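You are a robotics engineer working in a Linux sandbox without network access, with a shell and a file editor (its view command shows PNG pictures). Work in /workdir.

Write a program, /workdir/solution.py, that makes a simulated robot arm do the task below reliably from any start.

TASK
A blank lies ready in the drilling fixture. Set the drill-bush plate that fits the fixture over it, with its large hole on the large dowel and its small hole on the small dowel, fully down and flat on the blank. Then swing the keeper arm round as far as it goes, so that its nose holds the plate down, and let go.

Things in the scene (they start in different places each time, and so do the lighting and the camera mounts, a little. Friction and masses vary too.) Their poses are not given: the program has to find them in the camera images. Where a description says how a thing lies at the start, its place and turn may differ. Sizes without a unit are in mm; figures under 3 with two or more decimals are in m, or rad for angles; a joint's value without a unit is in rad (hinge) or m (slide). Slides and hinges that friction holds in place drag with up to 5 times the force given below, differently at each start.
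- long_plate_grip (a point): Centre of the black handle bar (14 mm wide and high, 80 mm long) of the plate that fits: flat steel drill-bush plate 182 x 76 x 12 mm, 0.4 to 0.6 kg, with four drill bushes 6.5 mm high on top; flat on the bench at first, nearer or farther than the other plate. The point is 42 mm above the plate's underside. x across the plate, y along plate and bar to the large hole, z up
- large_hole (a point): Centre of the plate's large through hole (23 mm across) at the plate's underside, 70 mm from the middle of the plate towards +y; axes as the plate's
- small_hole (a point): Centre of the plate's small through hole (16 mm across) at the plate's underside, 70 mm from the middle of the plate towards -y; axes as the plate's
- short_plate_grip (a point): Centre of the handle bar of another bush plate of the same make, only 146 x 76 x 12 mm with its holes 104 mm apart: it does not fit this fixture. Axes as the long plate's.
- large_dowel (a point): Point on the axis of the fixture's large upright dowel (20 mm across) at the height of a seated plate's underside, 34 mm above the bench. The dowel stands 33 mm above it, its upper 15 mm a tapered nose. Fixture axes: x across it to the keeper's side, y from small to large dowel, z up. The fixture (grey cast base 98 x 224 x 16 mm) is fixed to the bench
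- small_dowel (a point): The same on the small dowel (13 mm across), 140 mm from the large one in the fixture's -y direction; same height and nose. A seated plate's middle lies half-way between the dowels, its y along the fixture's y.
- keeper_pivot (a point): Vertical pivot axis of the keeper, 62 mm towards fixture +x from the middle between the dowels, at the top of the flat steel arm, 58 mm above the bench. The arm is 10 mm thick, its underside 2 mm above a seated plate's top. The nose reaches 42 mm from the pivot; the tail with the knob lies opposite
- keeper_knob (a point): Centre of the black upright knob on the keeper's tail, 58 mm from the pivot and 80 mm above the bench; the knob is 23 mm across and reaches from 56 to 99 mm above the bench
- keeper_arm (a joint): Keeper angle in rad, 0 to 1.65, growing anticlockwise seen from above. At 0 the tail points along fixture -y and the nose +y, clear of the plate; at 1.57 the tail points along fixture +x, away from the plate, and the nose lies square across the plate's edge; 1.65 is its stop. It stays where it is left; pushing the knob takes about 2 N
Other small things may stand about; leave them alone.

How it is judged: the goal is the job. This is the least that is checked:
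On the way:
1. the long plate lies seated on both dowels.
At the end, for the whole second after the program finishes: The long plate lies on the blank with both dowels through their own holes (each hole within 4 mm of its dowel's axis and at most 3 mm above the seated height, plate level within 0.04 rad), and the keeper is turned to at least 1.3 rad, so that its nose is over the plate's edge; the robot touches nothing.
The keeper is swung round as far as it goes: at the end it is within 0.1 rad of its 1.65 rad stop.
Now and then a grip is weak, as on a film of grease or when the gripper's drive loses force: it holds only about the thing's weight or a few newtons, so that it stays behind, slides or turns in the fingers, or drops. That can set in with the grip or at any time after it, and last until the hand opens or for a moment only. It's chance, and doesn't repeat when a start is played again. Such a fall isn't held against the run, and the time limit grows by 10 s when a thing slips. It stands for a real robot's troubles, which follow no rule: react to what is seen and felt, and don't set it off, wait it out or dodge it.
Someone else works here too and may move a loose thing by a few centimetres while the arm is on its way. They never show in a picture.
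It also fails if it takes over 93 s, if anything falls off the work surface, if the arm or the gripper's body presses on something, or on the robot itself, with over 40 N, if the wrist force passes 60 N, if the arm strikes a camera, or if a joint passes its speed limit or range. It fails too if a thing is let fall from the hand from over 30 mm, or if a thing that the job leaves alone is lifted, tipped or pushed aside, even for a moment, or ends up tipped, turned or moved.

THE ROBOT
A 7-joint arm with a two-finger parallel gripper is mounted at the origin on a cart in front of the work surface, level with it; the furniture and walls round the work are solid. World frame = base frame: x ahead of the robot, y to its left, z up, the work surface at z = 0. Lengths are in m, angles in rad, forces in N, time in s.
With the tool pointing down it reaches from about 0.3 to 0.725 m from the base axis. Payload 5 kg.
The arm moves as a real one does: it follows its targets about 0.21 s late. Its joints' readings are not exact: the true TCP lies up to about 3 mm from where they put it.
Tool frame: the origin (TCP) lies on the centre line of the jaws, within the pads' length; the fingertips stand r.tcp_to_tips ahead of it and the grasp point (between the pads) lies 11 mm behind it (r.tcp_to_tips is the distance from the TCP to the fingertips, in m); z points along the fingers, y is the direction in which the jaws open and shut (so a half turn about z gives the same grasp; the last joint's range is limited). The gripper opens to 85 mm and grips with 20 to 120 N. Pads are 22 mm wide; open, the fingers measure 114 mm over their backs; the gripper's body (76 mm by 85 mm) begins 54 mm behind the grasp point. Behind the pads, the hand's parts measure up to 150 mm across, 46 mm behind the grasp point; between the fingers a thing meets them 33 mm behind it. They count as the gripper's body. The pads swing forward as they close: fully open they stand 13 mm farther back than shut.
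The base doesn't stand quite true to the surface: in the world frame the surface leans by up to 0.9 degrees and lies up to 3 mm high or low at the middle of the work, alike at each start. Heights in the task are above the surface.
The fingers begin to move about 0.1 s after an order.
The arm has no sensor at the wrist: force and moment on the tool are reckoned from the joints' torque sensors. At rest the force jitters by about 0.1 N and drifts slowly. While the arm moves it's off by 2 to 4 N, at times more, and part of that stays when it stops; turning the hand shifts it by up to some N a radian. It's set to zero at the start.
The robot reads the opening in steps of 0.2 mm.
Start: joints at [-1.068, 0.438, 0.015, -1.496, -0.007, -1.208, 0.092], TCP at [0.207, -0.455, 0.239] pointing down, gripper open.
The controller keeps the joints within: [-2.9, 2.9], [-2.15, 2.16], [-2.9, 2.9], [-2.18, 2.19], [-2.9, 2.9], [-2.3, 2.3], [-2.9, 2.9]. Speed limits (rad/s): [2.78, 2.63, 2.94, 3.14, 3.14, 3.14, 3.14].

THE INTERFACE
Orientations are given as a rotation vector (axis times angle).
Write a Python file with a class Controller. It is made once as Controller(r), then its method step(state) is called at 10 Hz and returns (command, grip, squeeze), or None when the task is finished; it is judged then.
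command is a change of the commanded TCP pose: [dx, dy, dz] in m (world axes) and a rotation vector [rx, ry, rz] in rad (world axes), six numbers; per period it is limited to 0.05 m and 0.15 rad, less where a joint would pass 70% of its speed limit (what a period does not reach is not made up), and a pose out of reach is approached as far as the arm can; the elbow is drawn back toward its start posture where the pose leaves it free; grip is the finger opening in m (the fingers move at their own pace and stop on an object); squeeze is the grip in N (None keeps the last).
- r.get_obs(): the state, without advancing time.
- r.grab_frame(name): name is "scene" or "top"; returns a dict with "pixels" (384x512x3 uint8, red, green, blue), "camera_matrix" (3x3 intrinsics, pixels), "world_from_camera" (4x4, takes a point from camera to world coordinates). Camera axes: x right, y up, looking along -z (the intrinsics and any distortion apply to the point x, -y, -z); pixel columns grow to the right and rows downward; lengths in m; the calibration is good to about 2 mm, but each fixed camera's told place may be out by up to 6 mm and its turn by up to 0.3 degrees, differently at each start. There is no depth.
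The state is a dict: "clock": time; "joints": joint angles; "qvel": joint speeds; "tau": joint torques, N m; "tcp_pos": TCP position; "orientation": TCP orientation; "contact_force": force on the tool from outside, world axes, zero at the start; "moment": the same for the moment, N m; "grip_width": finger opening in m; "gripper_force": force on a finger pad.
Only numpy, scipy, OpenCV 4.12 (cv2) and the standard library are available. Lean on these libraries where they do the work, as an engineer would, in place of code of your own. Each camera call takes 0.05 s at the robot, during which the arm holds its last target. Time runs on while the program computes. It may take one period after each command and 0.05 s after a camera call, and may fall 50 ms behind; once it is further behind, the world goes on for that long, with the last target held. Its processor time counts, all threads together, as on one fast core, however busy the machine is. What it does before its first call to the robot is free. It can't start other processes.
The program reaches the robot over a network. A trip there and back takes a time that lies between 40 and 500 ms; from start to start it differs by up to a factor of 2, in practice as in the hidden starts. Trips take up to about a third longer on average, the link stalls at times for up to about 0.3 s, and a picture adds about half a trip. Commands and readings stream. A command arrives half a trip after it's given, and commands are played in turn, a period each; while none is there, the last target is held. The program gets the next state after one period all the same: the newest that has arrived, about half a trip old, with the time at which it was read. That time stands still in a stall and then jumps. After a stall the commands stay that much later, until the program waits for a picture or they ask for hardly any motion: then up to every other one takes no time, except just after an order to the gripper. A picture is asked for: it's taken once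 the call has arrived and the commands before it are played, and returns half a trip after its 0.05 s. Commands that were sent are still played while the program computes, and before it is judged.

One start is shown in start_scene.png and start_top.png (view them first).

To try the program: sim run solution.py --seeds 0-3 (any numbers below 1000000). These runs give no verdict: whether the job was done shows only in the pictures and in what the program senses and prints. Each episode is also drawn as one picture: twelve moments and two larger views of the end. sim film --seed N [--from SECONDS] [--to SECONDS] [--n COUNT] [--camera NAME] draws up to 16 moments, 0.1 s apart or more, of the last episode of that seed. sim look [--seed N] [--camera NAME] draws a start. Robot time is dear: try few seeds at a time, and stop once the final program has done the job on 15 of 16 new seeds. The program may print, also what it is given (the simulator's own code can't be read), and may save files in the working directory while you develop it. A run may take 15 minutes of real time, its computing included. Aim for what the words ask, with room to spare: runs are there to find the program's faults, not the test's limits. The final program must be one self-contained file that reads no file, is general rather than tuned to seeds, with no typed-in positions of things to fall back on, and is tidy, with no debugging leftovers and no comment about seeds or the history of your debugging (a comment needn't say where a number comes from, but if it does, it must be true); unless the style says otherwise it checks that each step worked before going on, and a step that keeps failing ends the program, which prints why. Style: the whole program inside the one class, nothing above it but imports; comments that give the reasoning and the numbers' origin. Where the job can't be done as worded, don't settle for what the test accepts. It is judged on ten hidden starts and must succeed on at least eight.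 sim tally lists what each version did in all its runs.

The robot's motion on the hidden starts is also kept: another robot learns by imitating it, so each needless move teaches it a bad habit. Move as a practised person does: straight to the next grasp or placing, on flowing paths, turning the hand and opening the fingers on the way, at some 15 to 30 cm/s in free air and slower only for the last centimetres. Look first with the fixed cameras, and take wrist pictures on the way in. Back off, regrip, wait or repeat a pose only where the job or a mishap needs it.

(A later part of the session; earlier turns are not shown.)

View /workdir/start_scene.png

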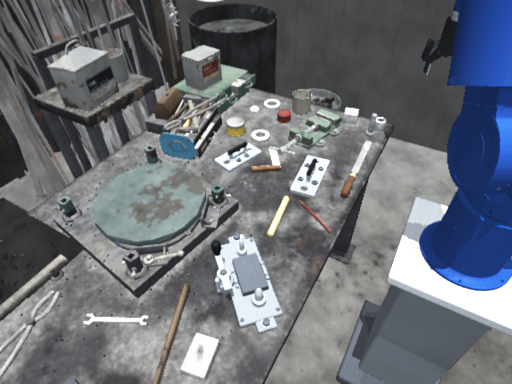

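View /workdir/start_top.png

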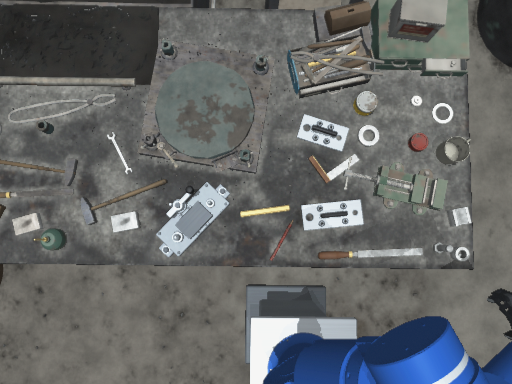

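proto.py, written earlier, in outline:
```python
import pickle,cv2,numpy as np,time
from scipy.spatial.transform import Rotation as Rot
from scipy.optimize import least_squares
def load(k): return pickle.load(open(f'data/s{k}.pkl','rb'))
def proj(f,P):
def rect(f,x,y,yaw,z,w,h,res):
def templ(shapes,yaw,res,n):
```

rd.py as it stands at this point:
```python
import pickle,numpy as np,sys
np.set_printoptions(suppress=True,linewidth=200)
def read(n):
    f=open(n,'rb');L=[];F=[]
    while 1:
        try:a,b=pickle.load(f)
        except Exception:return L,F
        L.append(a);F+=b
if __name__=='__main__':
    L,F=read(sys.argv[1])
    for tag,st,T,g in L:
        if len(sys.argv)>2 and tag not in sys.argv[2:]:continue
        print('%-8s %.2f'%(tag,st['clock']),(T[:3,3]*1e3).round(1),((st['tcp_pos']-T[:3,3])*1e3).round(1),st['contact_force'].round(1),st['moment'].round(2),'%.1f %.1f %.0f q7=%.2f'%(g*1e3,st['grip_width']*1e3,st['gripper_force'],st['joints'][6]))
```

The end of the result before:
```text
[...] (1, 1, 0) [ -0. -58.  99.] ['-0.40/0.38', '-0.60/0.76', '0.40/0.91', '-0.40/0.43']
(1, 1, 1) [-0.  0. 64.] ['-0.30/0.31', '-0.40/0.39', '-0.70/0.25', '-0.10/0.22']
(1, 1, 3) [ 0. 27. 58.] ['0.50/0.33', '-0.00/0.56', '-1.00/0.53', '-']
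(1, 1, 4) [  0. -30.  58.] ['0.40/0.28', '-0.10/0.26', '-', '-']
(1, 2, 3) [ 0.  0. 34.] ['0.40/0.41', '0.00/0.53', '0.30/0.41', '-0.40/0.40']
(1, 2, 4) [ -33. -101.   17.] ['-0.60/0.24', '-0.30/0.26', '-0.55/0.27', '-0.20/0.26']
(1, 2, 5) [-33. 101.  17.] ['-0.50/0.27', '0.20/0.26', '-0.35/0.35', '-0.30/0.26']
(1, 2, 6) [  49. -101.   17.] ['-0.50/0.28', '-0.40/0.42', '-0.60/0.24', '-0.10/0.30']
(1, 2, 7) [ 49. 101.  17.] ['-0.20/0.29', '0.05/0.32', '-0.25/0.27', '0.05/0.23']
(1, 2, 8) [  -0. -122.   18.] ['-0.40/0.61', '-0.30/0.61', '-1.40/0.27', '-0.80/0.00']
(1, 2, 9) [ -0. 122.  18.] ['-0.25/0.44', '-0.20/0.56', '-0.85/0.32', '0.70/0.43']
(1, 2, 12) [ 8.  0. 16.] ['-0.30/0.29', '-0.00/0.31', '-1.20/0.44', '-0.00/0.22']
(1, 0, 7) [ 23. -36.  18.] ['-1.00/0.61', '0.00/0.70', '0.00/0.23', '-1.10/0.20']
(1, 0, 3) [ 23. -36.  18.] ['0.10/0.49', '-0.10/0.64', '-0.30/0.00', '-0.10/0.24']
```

```bash
cd /workdir; cat > solution.py <<'E'
import cv2
import numpy as np
from scipy.optimize import approx_fprime
from scipy.spatial.transform import Rotation


class Controller:
    """Sets the long drill-bush plate on the fixture's dowels and swings the keeper over it.

    Poses are 4x4 matrices. The job is a generator that yields one command per period.

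    A camera's told pose can put a thing 10 mm off, while a hole has 1.5 mm of play on its dowel.
    So outline models are fitted to both pictures at once, which makes the cameras agree with each
    other, and the plate is measured again in the hand just above the dowels. What is left of the
    cameras' error is then the same for plate and fixture, and cancels.

    The arm is stiff (25 N/mm and more in trials) and a force is answered some 0.5 s late. Contacts are
    therefore measured beforehand and met at a crawl; the force only confirms them.
    """

    class Failed(Exception):
        """The job cannot go on; the message says why."""

    PERIOD = 0.1
    TRIES = 4               # a try at the plate takes about 15 s of the 93 s
    SPEED = 0.17            # mean speed of a long move; its peak is 1.9 times this
    WRIST_LIMIT = 2.7       # the last joint's 2.9 rad, less 0.2 for the error of _wrist()

    # From the task's description.
    SEAT_HEIGHT = 0.034
    PIVOT_X = 0.062
    KNOB_ARM = 0.058
    KNOB_RADIUS = 0.0115
    KEEPER_STOP = 1.65

    GRIP_HEIGHT = 0.032     # TCP over the plate's underside: the grasp point, 11 mm higher, is on the bar
    CARRY_HEIGHT = 0.115    # plate's underside over the bench: 16 mm above the knob
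    HOVER = 0.050           # plate's underside over its seat for measuring: 17 mm above the dowels
    KNOB_HEIGHT = 0.078     # TCP over the bench at the knob: the fingertips pass 12 mm above the keeper's arm
    WIDE = 0.060            # leaves 23 mm on either side of the bar
    NARROW = 0.040          # leaves 8.5 mm on either side of the knob
    SQUEEZE = 25            # holds several times the plate's 6 N, yet slips before the wrist feels 60 N

    def __init__(self, r):
        cv2.setNumThreads(1)
        self.r = r
        self._build_models()
        self.state = r.get_obs()
        self.target = self._tcp()           # the commanded TCP pose
        self.lookout = self._tcp()          # from the start pose the arm hides nothing
        self.opening = self.state["grip_width"]
        x, y = self.state["tcp_pos"][:2]
        self.wrist_zero = self.state["joints"][6] - np.arctan2(y, x) + self._yaw(self.target)
        self.cameras = {}                   # corrected camera poses
        self.surface = self.fixture = self.seat = self.plate = self.keeper_angle = None
        self.in_hand = None                 # the plate's pose in the tool frame
        self.job = self._job()

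    def step(self, state):
        self.state = state
        try:
            return next(self.job, None)
        except self.Failed as reason:
            print(f"Stopped: {reason}.")
            return None

    # ------------------------------------------------------------------ the job

    def _job(self):
        self._survey()
        for _ in range(self.TRIES):
            mishap = yield from self._set_plate()
            if not mishap:
                break
            print(f"{self.state['clock']:.1f} s: {mishap}.")
            yield from self._recover()
            if self._seated(self.plate):
                break
        else:
            raise self.Failed(f"the plate was not seated in {self.TRIES} tries")

        for _ in range(self.TRIES):
            yield from self._swing_keeper(self.KEEPER_STOP)
            view = self._look("scene")
            self._find_keeper([view])
            if self.keeper_angle > self.KEEPER_STOP - 0.06:
                print(f"Done: plate seated, keeper seen at {self.keeper_angle:.2f} rad.")
                return
            print(f"{self.state['clock']:.1f} s: the keeper stands at only {self.keeper_angle:.2f} rad.")
        raise self.Failed("the keeper does not go round to its stop")

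    def _set_plate(self):
        """One try from the resting plate to the seated one. Returns the mishap, if there was one."""
        # Beyond 0.35 rad the nose (42 mm long, 16 wide, pivot 24 mm from the plate's edge) is in the way.
        if self.keeper_angle > 0.33 and not self._over_fixture(self.plate):
            yield from self._swing_keeper(0)
        for step in (self._pick, self._carry, self._insert, self._release):
            mishap = yield from step()
            if mishap:
                return mishap

    def _pick(self):
        tool = self._hand_down((0, 0, self.GRIP_HEIGHT))
        tool = tool @ self._half_turn([self.plate @ tool, self.seat @ tool])
        self.opening = self.WIDE
        # 50 mm short of the grasp the fingertips are 25 mm above the bar, wherever it has been moved.
        short = self._pose((0, 0, -0.05))
        yield from self._travel(self.plate @ tool @ short, self.CARRY_HEIGHT + self.GRIP_HEIGHT)

        # Someone may have moved the plate meanwhile. The arm now hides it from above.
        seen = self._find_plate([self._look("scene")], self.plate)
        if seen is None:
            return "the plate is no longer where it was"
        shift, turn = self._gap(self.plate, seen)
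        way = []
        if np.linalg.norm(shift[:2]) > 0.004 or abs(turn[2]) > 0.04:
            print(f"The plate has been moved by {1000 * np.linalg.norm(shift):.0f} mm.")
            self.plate = seen
            way = [seen @ tool @ short]
        if (yield from self._glide(way + [self.plate @ tool], least=0.7, overlap=0.3, until=self._force_guard(20))):
            return "the fingers struck something on the way down"

        self.opening = 0
        yield from self._wait(15, lambda: self.state["gripper_force"] > 5 or self.state["grip_width"] < 0.008)
        yield from self._wait(2, self._holding)
        if not self._holding():
            return "the fingers did not close on the bar"
        self.in_hand = np.linalg.inv(self._tcp()) @ self.plate

    def _carry(self):
        """Brings the plate over the dowels and measures there how it sits in the hand."""
        hover = self.seat @ self._pose((0, 0, self.HOVER))
        way = self._arch(hover @ np.linalg.inv(self.in_hand), self.CARRY_HEIGHT + self.GRIP_HEIGHT)
        for _ in range(self.TRIES):
            if (yield from self._glide(way, until=lambda: not self._holding())):
                return "the plate slipped out of the fingers"
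            yield from self._wait(2)        # the arm's lag
            in_hand = self._measure_in_hand([self._look("top"), self._look("scene")])
            if in_hand is None or not self._holding():
                return "the plate is not seen in the hand"
            shift, turn = self._gap(self.in_hand, in_hand)
            self.in_hand = in_hand
            # Small corrections are made on the way down; after a slip, level the plate and look again.
            if np.linalg.norm(shift) < 0.014 and np.linalg.norm(turn) < 0.08:
                return None
            print(f"The plate has shifted in the fingers by {1000 * np.linalg.norm(shift):.0f} mm "
                  f"and {np.linalg.norm(turn):.2f} rad.")
            way = [hover @ np.linalg.inv(in_hand)]
        return "the plate keeps shifting in the fingers"

    def _insert(self):
        goal = self.seat @ np.linalg.inv(self.in_hand)
        normal = self.seat[:3, 2]
        height = lambda pose: (pose[:3, 3] - goal[:3, 3]) @ normal
        pressed = self._force_guard(10)
        stop = lambda: pressed() or not self._holding()
        # The sideways correction is over within 0.6 s, before the plate reaches the dowels' tips.
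        aligned = self._pose(normal * height(self.target)) @ goal
        touched = yield from self._play([(0, 0.6, *self._gap(self.target, aligned)),
                                         (0, 2.0, *self._gap(aligned, goal))], stop)
        if not touched:
            touched = yield from self._wait(2, stop)
        if not self._holding():
            return "the plate slipped out of the fingers"
        if touched:
            # Take back the part of the command that the arm could not follow.
            yield self._command(self._pose(normal * (height(self._tcp()) - height(self.target))) @ self.target)
        self.plate = self._tcp() @ self.in_hand
        if touched and height(self._tcp()) > 0.012:
            return "the plate caught on a dowel"

    def _release(self):
        """Lets go, and uses the time the fingers need for a look at the plate."""
        self.opening = self.NARROW
        yield from self._wait(2)
        plate = self._find_plate([self._look("top"), self._look("scene")], self.seat)
        if plate is None or not self._seated(plate):
            return "the plate does not lie on its seat"
        self.plate = plate
        yield from self._wait(10, lambda: self.state["grip_width"] > self.NARROW - 0.01)

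    def _recover(self):
        """Lets go of the plate, if it is still held, and finds it and the keeper again."""
        if self._holding():
            # Set it down first: it may not fall from over 30 mm.
            yield from self._set_down()
        self.opening = self.WIDE
        yield from self._wait(10, lambda: self.state["grip_width"] > self.NARROW - 0.01)
        clear = self._lifted(self.target, self.CARRY_HEIGHT + self.GRIP_HEIGHT)
        yield from self._glide([clear])
        for _ in range(2):
            views = [self._look("top"), self._look("scene")]
            plate = self._find_plate(views, self.plate)
            if plate is None:
                plate = self._search_plate(views)
            if plate is not None:
                self.plate = plate
                self._find_keeper(views)
                return
            yield from self._travel(self.lookout, 0)
        raise self.Failed("the plate is not to be seen lying handle up")

    def _set_down(self):
        pressed = self._force_guard(8)
        while self._holding() and not pressed() and self._height(self._tcp()) > self.GRIP_HEIGHT:
            yield self._command(self._pose((0, 0, -0.001)) @ self.target)
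        yield self._command(self._tcp())

    def _swing_keeper(self, goal):
        """Straddles the knob and turns the hand about the pivot, so that one pad pushes it.

        Unlike a grip, this leaves the knob free along the pad, so a few mm of error cost no force.
        """
        sense = np.sign(goal - self.keeper_angle)
        lead = sense * np.arcsin((self.NARROW / 2 - self.KNOB_RADIUS) / self.KNOB_ARM)
        tool = self._hand_down((0, -self.KNOB_ARM, self.KNOB_HEIGHT))
        tool = tool @ self._half_turn([self._keeper(a) @ tool for a in np.linspace(self.keeper_angle, goal + lead, 5)])
        # The hand may be some 6 mm (0.1 rad) off the knob as the cameras see it, so it crawls from there.
        doubt = sense * 0.11
        angle, near = self.keeper_angle, goal + lead - doubt
        self.opening = self.NARROW
        above = self.KNOB_HEIGHT + 0.045    # fingertips 16 mm above the knob
        if (yield from self._travel(self._keeper(angle) @ tool, above, self._force_guard(20))):
            near = angle
        else:
            duration = 0.4 + 1.1 * abs(near - angle)
            blocked = self._force_guard(25)
            for share in self._ease(np.arange(self.PERIOD, duration + self.PERIOD, self.PERIOD) / duration):
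                yield self._command(self._keeper(angle + share * (near - angle)) @ tool)
                if blocked():
                    break
            angle += share * (near - angle)
            push = lambda: -sense * self.state["contact_force"] @ self._keeper(angle)[:3, 0]
            drag = push()
            while sense * (goal + lead + 1.5 * doubt - angle) > 0 and push() < max(drag, 2) + 8 and not blocked():
                angle += sense * 0.012
                yield self._command(self._keeper(angle) @ tool)
        free = self._keeper(angle - lead) @ tool
        yield from self._glide([free, self._lifted(free, above + 0.02)], overlap=0.15)
        self.keeper_angle = goal

    def _holding(self):
        return 0.010 < self.state["grip_width"] < 0.018 and self.opening == 0     # the bar is 14 mm wide

    def _seated(self, plate):
        """Within what the cameras resolve; off the dowels the plate would lie 20 mm higher at one end."""
        shift, turn = self._gap(self.seat, plate)
        return np.linalg.norm(shift[:2]) < 0.005 and shift[2] < 0.005 and np.linalg.norm(turn) < 0.06

    def _over_fixture(self, plate):
        return np.linalg.norm(plate[:2, 3] - self.fixture[:2, 3]) < 0.12

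    def _keeper(self, angle, fixture=None):
        return (self.fixture if fixture is None else fixture) @ self._pose((self.PIVOT_X, 0, 0), (0, 0, angle))

    # ------------------------------------------------------------------ motion

    def _command(self, pose):
        change = np.r_[self._gap(self.target, pose)]
        self.target = pose
        return change, self.opening, self.SQUEEZE

    def _wait(self, periods, until=lambda: False):
        for _ in range(periods):
            if until():
                return True
            yield self._command(self.target)
        return until()

    def _play(self, strokes, until):
        """Adds up overlapping minimum-jerk strokes (start, duration, shift, turn). True if `until` cut in."""
        origin = self.target
        end = max(start + duration for start, duration, _, _ in strokes)
        for time in self.PERIOD * np.arange(1, np.ceil(end / self.PERIOD - 1e-6) + 1):
            if until():
                return True
            pose = origin.copy()
            for start, duration, shift, turn in strokes:
                share = self._ease((time - start) / duration)
                pose[:3, 3] += share * shift
                pose[:3, :3] = cv2.Rodrigues(share * turn)[0] @ pose[:3, :3]
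            yield self._command(pose)
        return False

    def _glide(self, way, least=0.2, overlap=0.55, until=lambda: False):
        """Moves through the poses without stopping: each stroke sets in before the last one ends."""
        strokes, end, last = [], 0, self.target
        for pose in way:
            shift, turn = self._gap(last, pose)
            swing = np.arctan2(pose[1, 3], pose[0, 3]) - np.arctan2(last[1, 3], last[0, 3])
            if abs(self._wrist(last) + swing - turn[2]) > np.pi:
                turn *= 1 - 2 * np.pi / np.linalg.norm(turn)    # the short way runs into the wrist's limit
            length = np.linalg.norm(shift)
            # 1.5 s per rad keeps the peak under the 0.15 rad per period that a command may ask.
            duration = max(least, length / self.SPEED, 2.6 * np.sqrt(length), 1.5 * np.linalg.norm(turn))
            start = max(0, end - min(overlap, 0.7 * strokes[-1][1], 0.7 * duration)) if strokes else 0
            strokes.append((start, duration, shift, turn))
            end, last = start + duration, pose
        return (yield from self._play(strokes, until))

    def _arch(self, goal, clearance):
        """The way to the goal that crosses at least `clearance` above the bench."""
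        way = [self._lifted(goal, clearance), goal] if self._height(goal) < clearance - 0.002 else [goal]
        if self._height(self.target) < clearance - 0.002:
            way.insert(0, self._lifted(self.target, clearance))
        return way

    def _travel(self, goal, clearance, until=lambda: False):
        return (yield from self._glide(self._arch(goal, clearance), until=until))

    def _force_guard(self, limit):
        """A test for the force having changed by `limit` N from now; motion alone changes it by 2 to 4 N."""
        before = self.state["contact_force"]
        return lambda: np.linalg.norm(self.state["contact_force"] - before) > limit

    def _wrist(self, pose):
        """The last joint's angle: with the tool down it makes up what the base does not turn."""
        angle = self.wrist_zero + np.arctan2(pose[1, 3], pose[0, 3]) - self._yaw(pose)
        return (angle + np.pi) % (2 * np.pi) - np.pi

    def _half_turn(self, poses):
        """Of the two equal ways to hold the hand for these poses, the nearer one that the wrist allows."""
        def cost(turn):
            angles = np.array([self._wrist(pose @ turn) for pose in poses])
            return max(np.abs(angles).max(), self.WRIST_LIMIT), abs(angles[0] - self._wrist(self.target))
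        return min((np.eye(4), self._pose(turn=(0, 0, np.pi))), key=cost)

    # ------------------------------------------------------------------ poses

    @staticmethod
    def _pose(position=(0, 0, 0), turn=(0, 0, 0)):
        pose = np.eye(4)
        pose[:3, :3] = cv2.Rodrigues(np.array(turn, float))[0]
        pose[:3, 3] = position
        return pose

    @staticmethod
    def _gap(a, b):
        """Shift and rotation vector that take pose a to pose b."""
        return b[:3, 3] - a[:3, 3], Rotation.from_matrix(b[:3, :3] @ a[:3, :3].T).as_rotvec()

    @staticmethod
    def _yaw(pose):
        return np.arctan2(pose[1, 0], pose[0, 0])

    @staticmethod
    def _ease(t):
        t = np.clip(t, 0, 1)
        return t ** 3 * (10 - 15 * t + 6 * t * t)

    def _hand_down(self, position):
        """The tool in a thing's frame, pointing down with its jaws along the thing's x."""
        return self._pose(position, np.pi * np.sqrt(0.5) * np.array([1, -1, 0]))

    def _tcp(self):
        return self._pose(self.state["tcp_pos"], self.state["orientation"])

    def _height(self, pose):
        return (pose[:3, 3] - self.surface[:3, 3]) @ self.surface[:3, 2]

    def _lifted(self, pose, height):
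        return self._pose((0, 0, max(0, height - self._height(pose)))) @ pose

    # ------------------------------------------------------------------ finding things

    def _survey(self):
        """Finds plate and fixture from above, then fits them, the bench and both cameras together."""
        views = [self._look("top"), self._look("scene")]
        middle = self._pose((0.5, 0.1, 0))      # of the part of the bench within the arm's reach
        plate = self._match_plate(views[0], middle, (0.22, 0.5))
        fixture = self._match(views[0], self.fixture_model, middle, (0.22, 0.5), np.arange(0, 2 * np.pi, 0.12))
        angle = self._match_keeper(views[:1], fixture)

        def unpack(x):
            cameras = [view["camera"] @ self._pose(c[:3], c[3:]) for view, c in zip(views, (x[:6], x[6:12]))]
            surface = middle @ self._pose((0, 0, x[12]), (x[13], x[14], 0))
            lay = lambda pose, d: surface @ np.linalg.inv(middle) @ pose @ self._pose((d[0], d[1], 0), (0, 0, d[2]))
            return cameras, surface, lay(plate, x[15:18]), lay(fixture, x[18:21]), angle + x[21]

        def layout(x):
            cameras, _, plate, fixture, angle = unpack(x)
            return [(camera, [plate, self._keeper(angle, fixture), fixture]) for camera in cameras]

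        # Standard deviations for the stated bounds: cameras 6 mm and 0.3 degrees, bench 3 mm and 0.9 degrees.
        sigma = ([0.0035] * 3 + [0.002] * 3) * 2 + [0.002, 0.008, 0.008] + [0.02, 0.02, 0.1] * 2 + [0.1]
        x, share = self._fit(views, [self.plate_model, self.keeper_model, self.fixture_model], layout, sigma)
        if share[0] < 0.7 or share[2] < 0.6:
            raise self.Failed("the long plate or the fixture was not found in the pictures")
        cameras, self.surface, self.plate, self.fixture, self.keeper_angle = unpack(x)
        self.cameras = dict(zip(("top", "scene"), cameras))
        self.seat = self.fixture @ self._pose((0, 0, self.SEAT_HEIGHT))

    def _fit_plate(self, views, guess, sigma):
        """Refines the plate's pose in all six freedoms. Returns it with the share of its outline found."""
        place = lambda x: guess @ self._pose(x[:3], x[3:])
        x, share = self._fit(views, [self.plate_model], lambda x: [(v["camera"], [place(x)]) for v in views], sigma)
        return place(x), share[0]

    def _find_plate(self, views, guess):
        """The plate lying as `guess` does, up to 80 mm and 0.6 rad from it; None if it is not there."""
        # One camera alone cannot tell height from distance, so height and tilt are then held.
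        sigma = [0.01, 0.01] + ([0.005, 0.03, 0.03] if len(views) > 1 else [0.0003, 0.003, 0.003]) + [0.1]
        plate, share = self._fit_plate(views, guess, sigma)
        if share < 0.8:
            guess = self._match(views[-1], self.plate_model, guess, (0.08, 0.08), np.arange(-0.6, 0.61, 0.1))
            plate, share = self._fit_plate(views, guess, sigma)
        return plate if share > 0.7 else None

    def _search_plate(self, views):
        """The plate anywhere on the bench, perhaps propped up on something; None if it is not seen."""
        fits = []
        for view in views:
            flat = self._match_plate(view, self.surface, (0.22, 0.5))
            sight = view["camera"][:3, 3] - flat[:3, 3]
            for height in (0, 0.02, 0.04, 0.06):
                raised = self._pose(sight * height / sight[2]) @ flat
                for tilt in ((0, 0), (0.25, 0), (-0.25, 0), (0, 0.3), (0, -0.3)) if height else ((0, 0),):
                    fits.append(self._fit_plate(views, raised @ self._pose(turn=(*tilt, 0)), [0.015] * 3 + [0.2] * 3))
                    if fits[-1][1] > 0.85:
                        return self._large_hole_first(views, fits[-1][0])
        plate, share = max(fits, key=lambda fit: fit[1])
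        return self._large_hole_first(views, plate) if share > 0.7 else None

    def _measure_in_hand(self, views):
        """The held plate's pose in the tool frame; None if it is not seen there.

        Each camera sees one end of it past the hand. If it is not where it was gripped, the
        ways it can slip are tried: down the pads, along the bar, and turning about the jaws' axis.
        """
        fits = []
        slips = [(along, down, pitch) for along in (0, -0.02, 0.02) for down in (0, -0.012) for pitch in (0, -0.25, 0.25)]
        for along, down, pitch in slips:
            bar = self._pose((0, 0, 0.042))
            guess = self.in_hand @ bar @ self._pose((0, along, down), (pitch, 0, 0)) @ np.linalg.inv(bar)
            place = lambda x: guess @ self._pose(x[:3], x[3:])
            sigma = [0.008] * 3 + ([0.15, 0.03, 0.03] if fits else [0.015, 0.01, 0.02])
            x, share = self._fit(views, [self.plate_model],
                                 lambda x: [(v["camera"], [v["tcp"] @ place(x)]) for v in views], sigma)
            fits.append((place(x), share[0]))
            if share[0] > 0.8:
                break
        in_hand, share = max(fits, key=lambda fit: fit[1])
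        return in_hand if share > 0.6 else None

    def _find_keeper(self, views):
        angle = self._match_keeper(views, self.fixture)
        x, _ = self._fit(views, [self.keeper_model],
                         lambda x: [(v["camera"], [self._keeper(angle + x[0])]) for v in views], [0.1], (2, 1.5))
        self.keeper_angle = angle + x[0]

    def _match_keeper(self, views, fixture):
        def score(angle):
            total = 0
            for view in views:
                _, pixels, normals, _ = self._outline(view, view["camera"], self._keeper(angle, fixture),
                                                      self.keeper_model, view["hidden"].copy())
                if len(pixels):
                    total += np.tanh(self._slopes(view, pixels, normals, np.arange(-1, 1.1, 0.5)).max(1) / 30).sum()
            return total
        return max(np.linspace(0, self.KEEPER_STOP, 23), key=score)

    def _match_plate(self, view, plane, half):
        # But for its holes the plate is the same after a half turn.
        return self._large_hole_first([view], self._match(view, self.plate_model, plane, half, np.arange(0, np.pi, 0.1)))

    def _large_hole_first(self, views, plate):
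        """The pose or its half turn, whichever has the larger hole at +y."""
        plate, _ = self._fit_plate(views, plate, [0.01, 0.01, 0.005, 0.02, 0.02, 0.1])

        def rim_contrast(pose):
            slopes = [0]
            for view in views:
                _, pixels, normals, _ = self._outline(view, view["camera"], pose, self.holes, view["hidden"].copy())
                if len(pixels):
                    slopes += list(self._slopes(view, pixels, normals, np.zeros(1))[:, 0])
            return np.mean(slopes)
        return max((plate, plate @ self._pose(turn=(0, 0, np.pi))), key=rim_contrast)

    # ------------------------------------------------------------------ outline models

    def _build_models(self):
        """Each model is a list of upright prisms in mm, those that hide others first.

        Sizes that the task does not give (bushes, blank, screws, keeper's widths, the base's offset
        and chamfer) were measured in pictures averaged over many starts.
        """
        prism, bright, dark, cover = self._prism, 1, -1, 0
        bushes = [(x, y) for x in (-23, 23) for y in (-36, 36)]
        self.holes = [prism(bright, (0, 70), (0, 12), 11.5, hole=True), prism(bright, (0, -70), (0, 12), 8, hole=True)]
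        self.plate_model = (
            [prism(dark, (0, 0), (39, 45), (6.5, 40))]      # has the round bar's silhouette
            + [prism(dark, at, (18.5, 18.5), 3.7, hides=False) for at in bushes]
            + [prism(dark, at, (12, 18.5), 9, near_only=True) for at in bushes]
            + self.holes + [prism(bright, (0, 0), (0, 12), (38, 91))])
        self.keeper_model = [
            prism(dark, (0, -58), (60, 95), 11), prism(dark, (0, 0), (65, 65), 7.3), prism(cover, (0, 0), (48, 58), 15),
            prism(bright, (0, 27), (54, 58), (8, 15)), prism(bright, (0, -30), (54, 58), (6.5, 18))]
        self.fixture_model = (
            [prism(cover, (0, 70), (34, 67), 9), prism(cover, (0, -70), (34, 67), 6), prism(cover, (62, 0), (0, 48), 20),
             prism(dark, (0, 0), (22, 34), (32.5, 50))]
            + [prism(dark, (7 + x, y), (16.5, 16.5), 4) for x in (-41, 41) for y in (-101, 101)]
            + [prism(dark, (0, y), (21, 21), 7.7) for y in (-122, 122)]
            + [prism(cover, (0, y), (0, 10), (21, 11)) for y in (-123, 123)]
            + [prism(bright, (7, 0), (14, 16), (48, 111.2))])

    @staticmethod
    def _prism(tone, centre, heights, size, hole=False, hides=True, near_only=False):
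        """A cylinder (size: radius) or box (half sizes). Tone: brighter or darker than what is around it."""
        if np.isscalar(size):
            angle = np.linspace(0, 2 * np.pi, max(8, int(1.6 * size)), endpoint=False)
            normals = np.c_[np.cos(angle), np.sin(angle)]
            rim = corners = size * normals
        else:
            corners = np.array([[1, 1], [-1, 1], [-1, -1], [1, -1]]) * size
            rim, normals = [], []
            for a, b, normal in zip(corners, np.roll(corners, -1, 0), ([0, 1], [-1, 0], [0, -1], [1, 0])):
                count = int(np.linalg.norm(b - a) / 5)      # a point per 5 mm, about two pixels
                rim += list(np.linspace(a, b, count + 2)[1:-1])
                normals += [normal] * count
        at_height = lambda points, z: np.c_[np.add(points, centre), np.full(len(points), z)] / 1000
        return dict(tone=tone, hides=hides and not hole, near_only=near_only,
                    rim=at_height(rim, heights[1]), depth=(heights[1] - heights[0]) / 1000,
                    normals=np.c_[normals, np.zeros(len(normals))] * (-1 if hole else 1),
                    corners=np.vstack([at_height(corners, z) for z in heights]))

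    def _outline(self, view, camera, pose, model, hidden):
        """The model's visible edges: points, their pixels, image normals to the brighter side, doubt in px.

        Adds the model's silhouette to the mask `hidden`.
        """
        eye = np.linalg.solve(pose, camera)[:3, 3]
        found = []
        for part in model:
            tone, rim = part["tone"], part["rim"]
            if tone:
                # Where a side is in view, a dark part ends at its foot. A bright part's side may be
                # lit or shaded, so its edge lies anywhere between rim and foot and counts for less.
                near = ((eye - rim) * part["normals"]).sum(1) > 0
                points = rim - np.outer(near, [0, 0, part["depth"] * (0.5 if tone > 0 else 1)])
                along = part["normals"][:, [1, 0, 2]] * [-1e-3, 1e-3, 0]
                pixels, ahead, top = self._project(view, camera, pose, np.array([points, points + along, rim]))
                normals = (ahead - pixels)[:, ::-1] * [tone, -tone]
                normals /= np.linalg.norm(normals, axis=1, keepdims=True)
                doubt = 0.3 + np.abs(((top - pixels) * normals).sum(1)) * (1 if tone > 0 else 0.15)
                seen = cv2.remap(hidden, np.float32(pixels[None]), None, cv2.INTER_NEAREST, borderValue=1)[0] == 0
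                found.append(np.c_[points, pixels, normals, doubt][seen & (near | (not part["near_only"]))])
            if part["hides"]:
                self._hide(hidden, view, camera, pose, part)
        return np.split(np.vstack(found), [3, 5, 7], axis=1)

    def _hide(self, hidden, view, camera, pose, part):
        hull = cv2.convexHull(np.int32(16 * self._project(view, camera, pose, part["corners"])))
        cv2.fillConvexPoly(hidden, hull, 1, shift=4)
        cv2.polylines(hidden, [hull], True, 1, 2, shift=4)

    # ------------------------------------------------------------------ pictures

    def _look(self, name):
        """A grey picture with its camera, and a mask of what the blue arm and the hand hide in it."""
        frame = self.r.grab_frame(name)
        self.state = self.r.get_obs()
        red, green, blue = cv2.split(frame["pixels"].astype(np.float32))
        arm = np.uint8((blue > 1.8 * red + 15) & (blue > 1.35 * green))
        view = dict(grey=(red + green + blue) / 3, matrix=frame["camera_matrix"], tcp=self._tcp(),
                    camera=self.cameras.get(name, frame["world_from_camera"]),
                    hidden=cv2.dilate(arm, np.ones((7, 7))))
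        jaw = 500 * self.state["grip_width"]
        # Fingers, their linkage and the body, a little larger than the task gives them.
        for heights, size in (((-45, 8), (13, jaw + 16)), ((-110, -35), (20, jaw / 3 + 58)), ((-300, -65), 44)):
            self._hide(view["hidden"], view, view["camera"], view["tcp"], self._prism(0, (0, 0), heights, size))
        return view

    @staticmethod
    def _project(view, camera, pose, points):
        to_camera = np.linalg.solve(camera, pose)
        rays = (points @ to_camera[:3, :3].T + to_camera[:3, 3]) * [1, -1, -1] @ view["matrix"].T
        return rays[..., :2] / rays[..., 2:]

    @staticmethod
    def _slopes(view, pixels, normals, offsets):
        """Rise in brightness across each edge point, at each offset along its normal."""
        grey = lambda d: cv2.remap(view["grey"], np.float32(pixels[:, None] + normals[:, None] * d[:, None]),
                                   None, cv2.INTER_LINEAR)
        return grey(offsets + 0.6) - grey(offsets - 0.6)

    def _match(self, view, model, plane, half, yaws):
        """Coarse pose of a model that lies in `plane`, within +-half of its origin.

        The picture is warped to that plane and its edge directions are correlated with the model's,
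        which depends little on the light and bears a part being hidden.
        """
        cell, margin = 0.0045, 31       # the margin, 140 mm, holds half of the largest model
        centre = np.int32(np.divide(half, cell)) + margin
        size = tuple(2 * centre + 1)
        square = np.array([[-1, -1], [1, -1], [1, 1], [-1, 1]]) * centre
        top_face = model[-1]["rim"][0, 2]
        pixels = self._project(view, view["camera"], plane, np.c_[square * cell, np.full(4, top_face)])
        warp = cv2.getPerspectiveTransform(np.float32(pixels), np.float32(square + centre))
        flat = cv2.warpPerspective(cv2.GaussianBlur(view["grey"], (0, 0), 0.7), warp, size,
                                   borderMode=cv2.BORDER_REPLICATE)
        slope = np.dstack([cv2.Sobel(flat, -1, *order, scale=0.125) for order in ((1, 0), (0, 1))])
        slope /= np.linalg.norm(slope, axis=2, keepdims=True) + 12      # keeps the bench's grain small
        slope[cv2.warpPerspective(view["hidden"], warp, size) > 0] = 0
        matches = []
        for yaw in yaws:
            _, pixels, normals, _ = self._outline(view, view["camera"], plane @ self._pose(turn=(0, 0, yaw)),
                                                  model, np.zeros_like(view["hidden"]))
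            at, ahead = cv2.perspectiveTransform(np.array([pixels, pixels + normals[:, ::-1] * [-1, 1]]), warp)
            normals = (ahead - at)[:, ::-1] * [-1, 1]
            normals /= np.linalg.norm(normals, axis=1, keepdims=True) * len(at)
            column, row = np.clip(np.rint(at - centre).astype(int) + margin, 0, 2 * margin).T
            template = np.zeros((2 * margin + 1, 2 * margin + 1, 2), np.float32)
            np.add.at(template, (row, column), normals)
            _, score, _, peak = cv2.minMaxLoc(cv2.matchTemplate(slope, template, cv2.TM_CCORR))
            matches.append((score, (*(np.add(peak, margin) - centre) * cell, 0), (0, 0, yaw)))
        return plane @ self._pose(*max(matches)[1:])

    def _find_edges(self, view, pixels, normals, reach):
        """For each outline point the best edge within `reach` px: which have one, its offset and its strength."""
        offsets = np.arange(-reach - 0.5, reach + 0.6, 0.25)
        slopes = self._slopes(view, pixels, normals, offsets)
        before, here, after, offsets = slopes[:, :-2], slopes[:, 1:-1], slopes[:, 2:], offsets[1:-1]
        peaks = (here >= before) & (here > after) & (here > 8)      # 8 grey levels is well above the noise
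        merit = peaks * np.sqrt(np.abs(here)) * np.exp(-0.5 * (offsets / reach) ** 2)
        found = peaks.any(1)
        best = np.flatnonzero(found), merit.argmax(1)[found]
        a, b, c = before[best], here[best], after[best]
        return found, offsets[best[1]] + 0.125 * (a - c) / (a - 2 * b + c), b     # vertex of a parabola

    def _fit(self, views, models, layout, sigma, reaches=(5, 4, 3, 2, 1.5)):
        """Fits parameters, 0 +- sigma beforehand, so that the models' outlines lie on the pictures' edges.

        layout(x) gives for each view its camera pose and the models' poses. Edges are sought anew in
        an ever narrower band. Returns x and, for each model, the share of its outline that was found.
        """
        sigma = np.array(sigma)
        x = np.zeros(len(sigma))        # in units of sigma
        for reach in reaches:
            edges, hits, visible = [], np.zeros(len(models)), np.zeros(len(models))
            for v, (view, (camera, poses)) in enumerate(zip(views, layout(x * sigma))):
                hidden = view["hidden"].copy()
                for m, (model, pose) in enumerate(zip(models, poses)):
                    points, pixels, normals, doubt = self._outline(view, camera, pose, model, hidden)
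                    if len(points):
                        found, offset, strength = self._find_edges(view, pixels, normals, reach)
                        doubt = doubt[found, 0]
                        edges.append((v, m, points[found], normals[found],
                                      (pixels * normals).sum(1)[found] + offset, doubt + 4 / strength))
                        hits[m] += np.sum(np.abs(offset) < 0.5 + doubt)
                        visible[m] += len(points)

            def misses(x):
                placed = layout(x * sigma)
                return np.concatenate([np.zeros(1)] + [
                    ((self._project(views[v], placed[v][0], placed[v][1][m], points) * normals).sum(1) - edge) / doubt
                    for v, m, points, normals, edge, doubt in edges])

            # One linearisation per band keeps the arm's wait short; Cauchy weights drop shadows' edges.
            jacobian = approx_fprime(x, misses, 1e-4).reshape(-1, len(x))
            at_zero = misses(x) - jacobian @ x
            for _ in range(4):
                weight = 0.5 / (1 + ((at_zero + jacobian @ x) / (0.7 * reach)) ** 2)
                x = -np.linalg.solve(np.eye(len(x)) + jacobian.T * weight @ jacobian, jacobian.T @ (weight * at_zero))
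        return x * sigma, hits / np.maximum(visible, 80)    # under 80 points are too few to trust
E
cat > dbg.py <<'E'
import sys,pickle,os,time;sys.path.insert(0,'/workdir')
import numpy as np
import solution
np.set_printoptions(suppress=True,linewidth=200)
class Controller(solution.Controller):
    def __init__(s,r):
        s.fr=[];s.tag='start';s.f=None
        super().__init__(r)
    def out(s):
        pickle.dump(((s.tag,s.state,s.target.copy(),s.opening),s.fr),s.f);s.f.flush();s.fr=[]
    def step(s,st):
        try:o=super().step(st)
        finally:
            g=s.job;n=[]
            while g is not None and getattr(g,'gi_frame',None):n.append(g.gi_code.co_name[1:]);g=g.gi_yieldfrom
            n=[a for a in n if a not in('job','set_plate','play','glide','travel','wait')];s.tag=n[-1] if n else 'end'
            s.out()
        return o
    def _look(s,n):
        v=super()._look(n)
        if s.f is None:
            name='logs/r%05d.pkl'%(abs(v['camera'][:3,3].sum())*1e7%1e5);print(name);s.f=open(name,'wb')
        s.fr.append((s.tag,n,dict(v,grey=v['grey'].astype('f2')),s.state,{k:getattr(s,k) for k in('surface','fixture','seat','plate','keeper_angle','in_hand','cameras')}));return v
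    def _fit(s,views,models,layout,sigma,*a):
        x,sh=super()._fit(views,models,layout,sigma,*a)
        c=sys._getframe(1).f_code.co_name;c=sys._getframe(2).f_code.co_name if c=='_fit_plate' else c
        if c not in('_large_hole_first','_search_plate'):print('%.1f'%s.state['clock'],s.tag,c,(x[-10:]*1e3).round(1),sh.round(2))
        return x,sh
E
cat > t5.py <<'E'
import solution,time,numpy as np
from proto import load
from rd import read
np.set_printoptions(suppress=True,linewidth=200)
class R:
    def __init__(s,d):s.d=d
    def get_obs(s):return s.d['obs']
    def grab_frame(s,n):return s.d[n]
class C(solution.Controller):
    def _fit(s,*a):
        s.o=super()._fit(*a);return s.o
X=[]
for k in range(16):
    c=C(R(load(k)));t=time.process_time();c._survey();X.append(c.o[0])
    print(k,c.plate[:3,3].round(3),round(c._yaw(c.plate),2),c.fixture[:3,3].round(3),round(c._yaw(c.fixture),2),round(c.keeper_angle,2),c.o[1].round(2),(c.o[0][12:15]*1e3).round(1),round(time.process_time()-t,2))
print((np.mean(X,0)*1e3).round(1),(np.std(X,0)*1e3).round(1),sep='\n')
E
python3 t5.py
```

```text
0 [0.641 0.012 0.002] -0.19 [0.407 0.383 0.002] 0.55 0.0 [0.97 0.93 0.94] [0.4 2.7 4.6] 0.56
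1 [ 0.638 -0.026 -0.004] -0.05 [ 0.446  0.289 -0.002] 0.83 0.16 [0.99 0.95 0.92] [-1.2 -5.3 -1.5] 0.48
2 [ 0.488 -0.057  0.005] 0.18 [0.465 0.356 0.   ] 0.61 0.09 [0.96 0.85 0.95] [-0.  1.  0.] 0.56
3 [0.59  0.018 0.004] -0.48 [0.412 0.384 0.002] 0.58 0.14 [0.99 0.85 0.89] [0.  6.8 5.5] 0.57
4 [ 0.458 -0.042  0.004] -0.1 [0.442 0.275 0.001] 0.66 0.2 [0.99 0.97 0.95] [ 0.8 -0.5 -3. ] 0.5
5 [ 0.652 -0.065 -0.001] -0.11 [ 0.417  0.321 -0.001] 0.63 0.08 [0.98 0.94 0.95] [-0.  -5.3  4.1] 0.49
6 [ 0.647 -0.018  0.   ] 0.51 [ 0.434  0.26  -0.   ] 0.62 0.08 [0.99 0.96 0.96] [-0.3 -1.5  6. ] 0.57
7 [ 0.442 -0.107  0.004] -0.34 [ 0.45   0.307 -0.001] 0.63 0.2 [0.98 0.91 0.95] [-0.4 -4.8  0.2] 0.58
8 [ 0.562 -0.026  0.002] 0.39 [0.437 0.359 0.002] 0.59 0.14 [0.98 0.94 0.95] [0.9 4.2 3.7] 0.56
9 [ 0.43  -0.098  0.006] -0.04 [0.429 0.265 0.001] 0.79 0.04 [0.97 0.94 0.94] [ 0.8  1.2 -1.8] 0.44
10 [ 0.511 -0.028  0.003] 0.33 [0.447 0.346 0.001] 0.77 0.19 [0.99 0.93 0.96] [0.  4.2 1.6] 0.5
11 [0.441 0.031 0.007] 0.36 [0.442 0.37  0.002] 0.72 0.18 [0.98 0.92 0.85] [0.8 4.6 3.8] 0.56
12 [ 0.552 -0.03   0.004] 0.27 [ 0.446  0.311 -0.   ] 0.82 0.02 [0.97 0.92 0.95] [-0.6 -0.2  3.5] 0.5
13 [ 0.421 -0.115  0.003] 0.05 [0.438 0.36  0.001] 0.81 0.15 [0.98 0.86 0.92] [ 0.3  3.3 -1.3] 0.49
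14 [ 0.484 -0.011  0.007] 0.2 [0.417 0.273 0.002] 0.7 0.2 [0.99 0.93 0.95] [0.9 7.  2. ] 0.45
15 [ 0.43  -0.113  0.003] 0.13 [0.422 0.256 0.001] 0.56 0.19 [0.98 0.94 0.96] [-0.3  6.6 -2.1] 0.45
[  0.5  -0.6  -0.3   0.    0.4   0.4  -0.8  -0.1   0.1   0.4  -0.4  -0.    0.1   1.5   1.6  -0.3   0.2  -0.3  -0.2  -0.9  -2.8 -20.7]
[ 1.2  1.7  1.8  0.9  0.6  1.4  1.7  1.8  1.7  1.   1.2  1.1  0.6  4.1  2.9  3.3  2.1  1.5  2.4  2.9 33.9 43.5]
```

```bash
cd /workdir; python3 - <<'E'
s=open('solution.py').read()
s=s.replace("""        plate, _ = self._fit_plate(views, plate, [0.01, 0.01, 0.005, 0.02, 0.02, 0.1])

        def rim_contrast(pose):""","""        exact, _ = self._fit_plate(views, plate, [0.01, 0.01, 0.005, 0.02, 0.02, 0.1])

        def rim_contrast(turn):""")
s=s.replace("""self._outline(view, view["camera"], pose, self.holes, view["hidden"].copy())""","""self._outline(view, view["camera"], exact @ turn, self.holes, view["hidden"])""")
s=s.replace("return max((plate, plate @ self._pose(turn=(0, 0, np.pi))), key=rim_contrast)","return plate @ max((np.eye(4), self._pose(turn=(0, 0, np.pi))), key=rim_contrast)")
open('solution.py','w').write(s)
E
python3 t5.py | tail -8; sim run dbg.py --seeds 5-6
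```

```text
10 [ 0.511 -0.029  0.001] 0.33 [ 0.447  0.346 -0.   ] 0.77 0.19 [0.99 0.91 0.95] [ 0.3 -2.6  2.8] 0.48
11 [0.441 0.03  0.002] 0.36 [0.442 0.371 0.001] 0.72 0.17 [0.98 0.93 0.86] [ 1.4 -4.1  6.9] 0.49
12 [ 0.552 -0.031  0.001] 0.27 [ 0.446  0.311 -0.002] 0.82 0.02 [0.97 0.92 0.95] [-0.2 -7.8 -1.2] 0.46
13 [ 0.421 -0.115  0.001] 0.05 [0.438 0.36  0.   ] 0.81 0.15 [0.98 0.86 0.93] [ 0.7 -2.5  1.7] 0.46
14 [ 0.484 -0.012  0.002] 0.2 [0.416 0.273 0.001] 0.7 0.19 [0.99 0.93 0.95] [ 1.4 -5.7  4.5] 0.46
15 [ 0.43  -0.113  0.   ] 0.13 [ 0.422  0.256 -0.   ] 0.56 0.18 [0.98 0.93 0.96] [-0.3 -2.5  3.7] 0.47
[  0.3  -0.7  -0.2   0.1   0.3   0.5  -0.7  -0.5  -0.7  -0.2  -0.3  -0.3   0.4  -4.3   2.8  -1.3   0.1  -1.4  -0.2  -0.8  -3.1 -23.4]
[ 1.3  1.9  1.7  0.9  0.6  1.4  1.7  1.7  1.9  0.8  1.1  1.1  0.8  3.9  2.3  3.5  2.5 31.4  2.4  3.  33.8 43.4]
seed 5: stopped at 17.30 s: the force at the wrist passed 60 N (17.3 s, 0.42 s of it while the program computed)
  peaks (forces smoothed over 0.04 s; joint_speed as a share of its limit): {'wrist_N': 60.7, 'joint_speed': 0.2}
  printed:
    logs/r97004.pkl
    0.7 start _survey [ -0.2 -11.4  -0.6   1.   -0.1  -0.7   3.   -2.5  33.8 -27.5] [0.98 0.9  0.96]
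    5.3 pick _find_plate [-0.2  0.7 -0.  -0.6 -0.4 12.2] [0.99]
    7.3 s: the plate slipped out of the fingers.
    8.7 recover _find_plate [  0.5  -0.7  -1.5  -6.3 -11.3  -0.1] [0.96]
    8.7 recover _find_keeper [-27.8] [0.91]
    9.7 pick _find_plate [ 0.1 -0.1  0.  -0.6 -0.1  4.4] [0.98]
    14.9 carry _measure_in_hand [ 2.  -2.7 -3.  -7.4 -0.8  2.3] [0.98]
seed 6: ran (24.9 s, 0.43 s of it while the program computed)
  peaks (forces smoothed over 0.04 s; joint_speed as a share of its limit): {'wrist_N': 49.62, 'joint_speed': 0.36}
  printed:
    logs/r95784.pkl
    0.4 start _survey [   0.9   -7.2   -0.7    3.1    2.    41.3    3.5   -2.9   63.8 -103.9] [1.   0.97 0.97]
    5.5 pick _find_plate [-0.3 -0.2  0.   0.2 -0.6 -6.7] [0.98]
    9.9 carry _measure_in_hand [ 0.3 -3.3 -0.5 -9.1  2.4  6.4] [0.93]
    13.1 release _find_plate [-0.5  0.6  2.9  2.3  4.9 -3.1] [0.96]
    23.5 swing_keeper _find_keeper [-34.1] [0.4]
    Done: plate seated, keeper seen at 1.62 rad.
seed 5 drawn, picture: /workdir/pics/film_20_5.png
seed 6 drawn, picture: /workdir/pics/film_20_6.png
2 run
```

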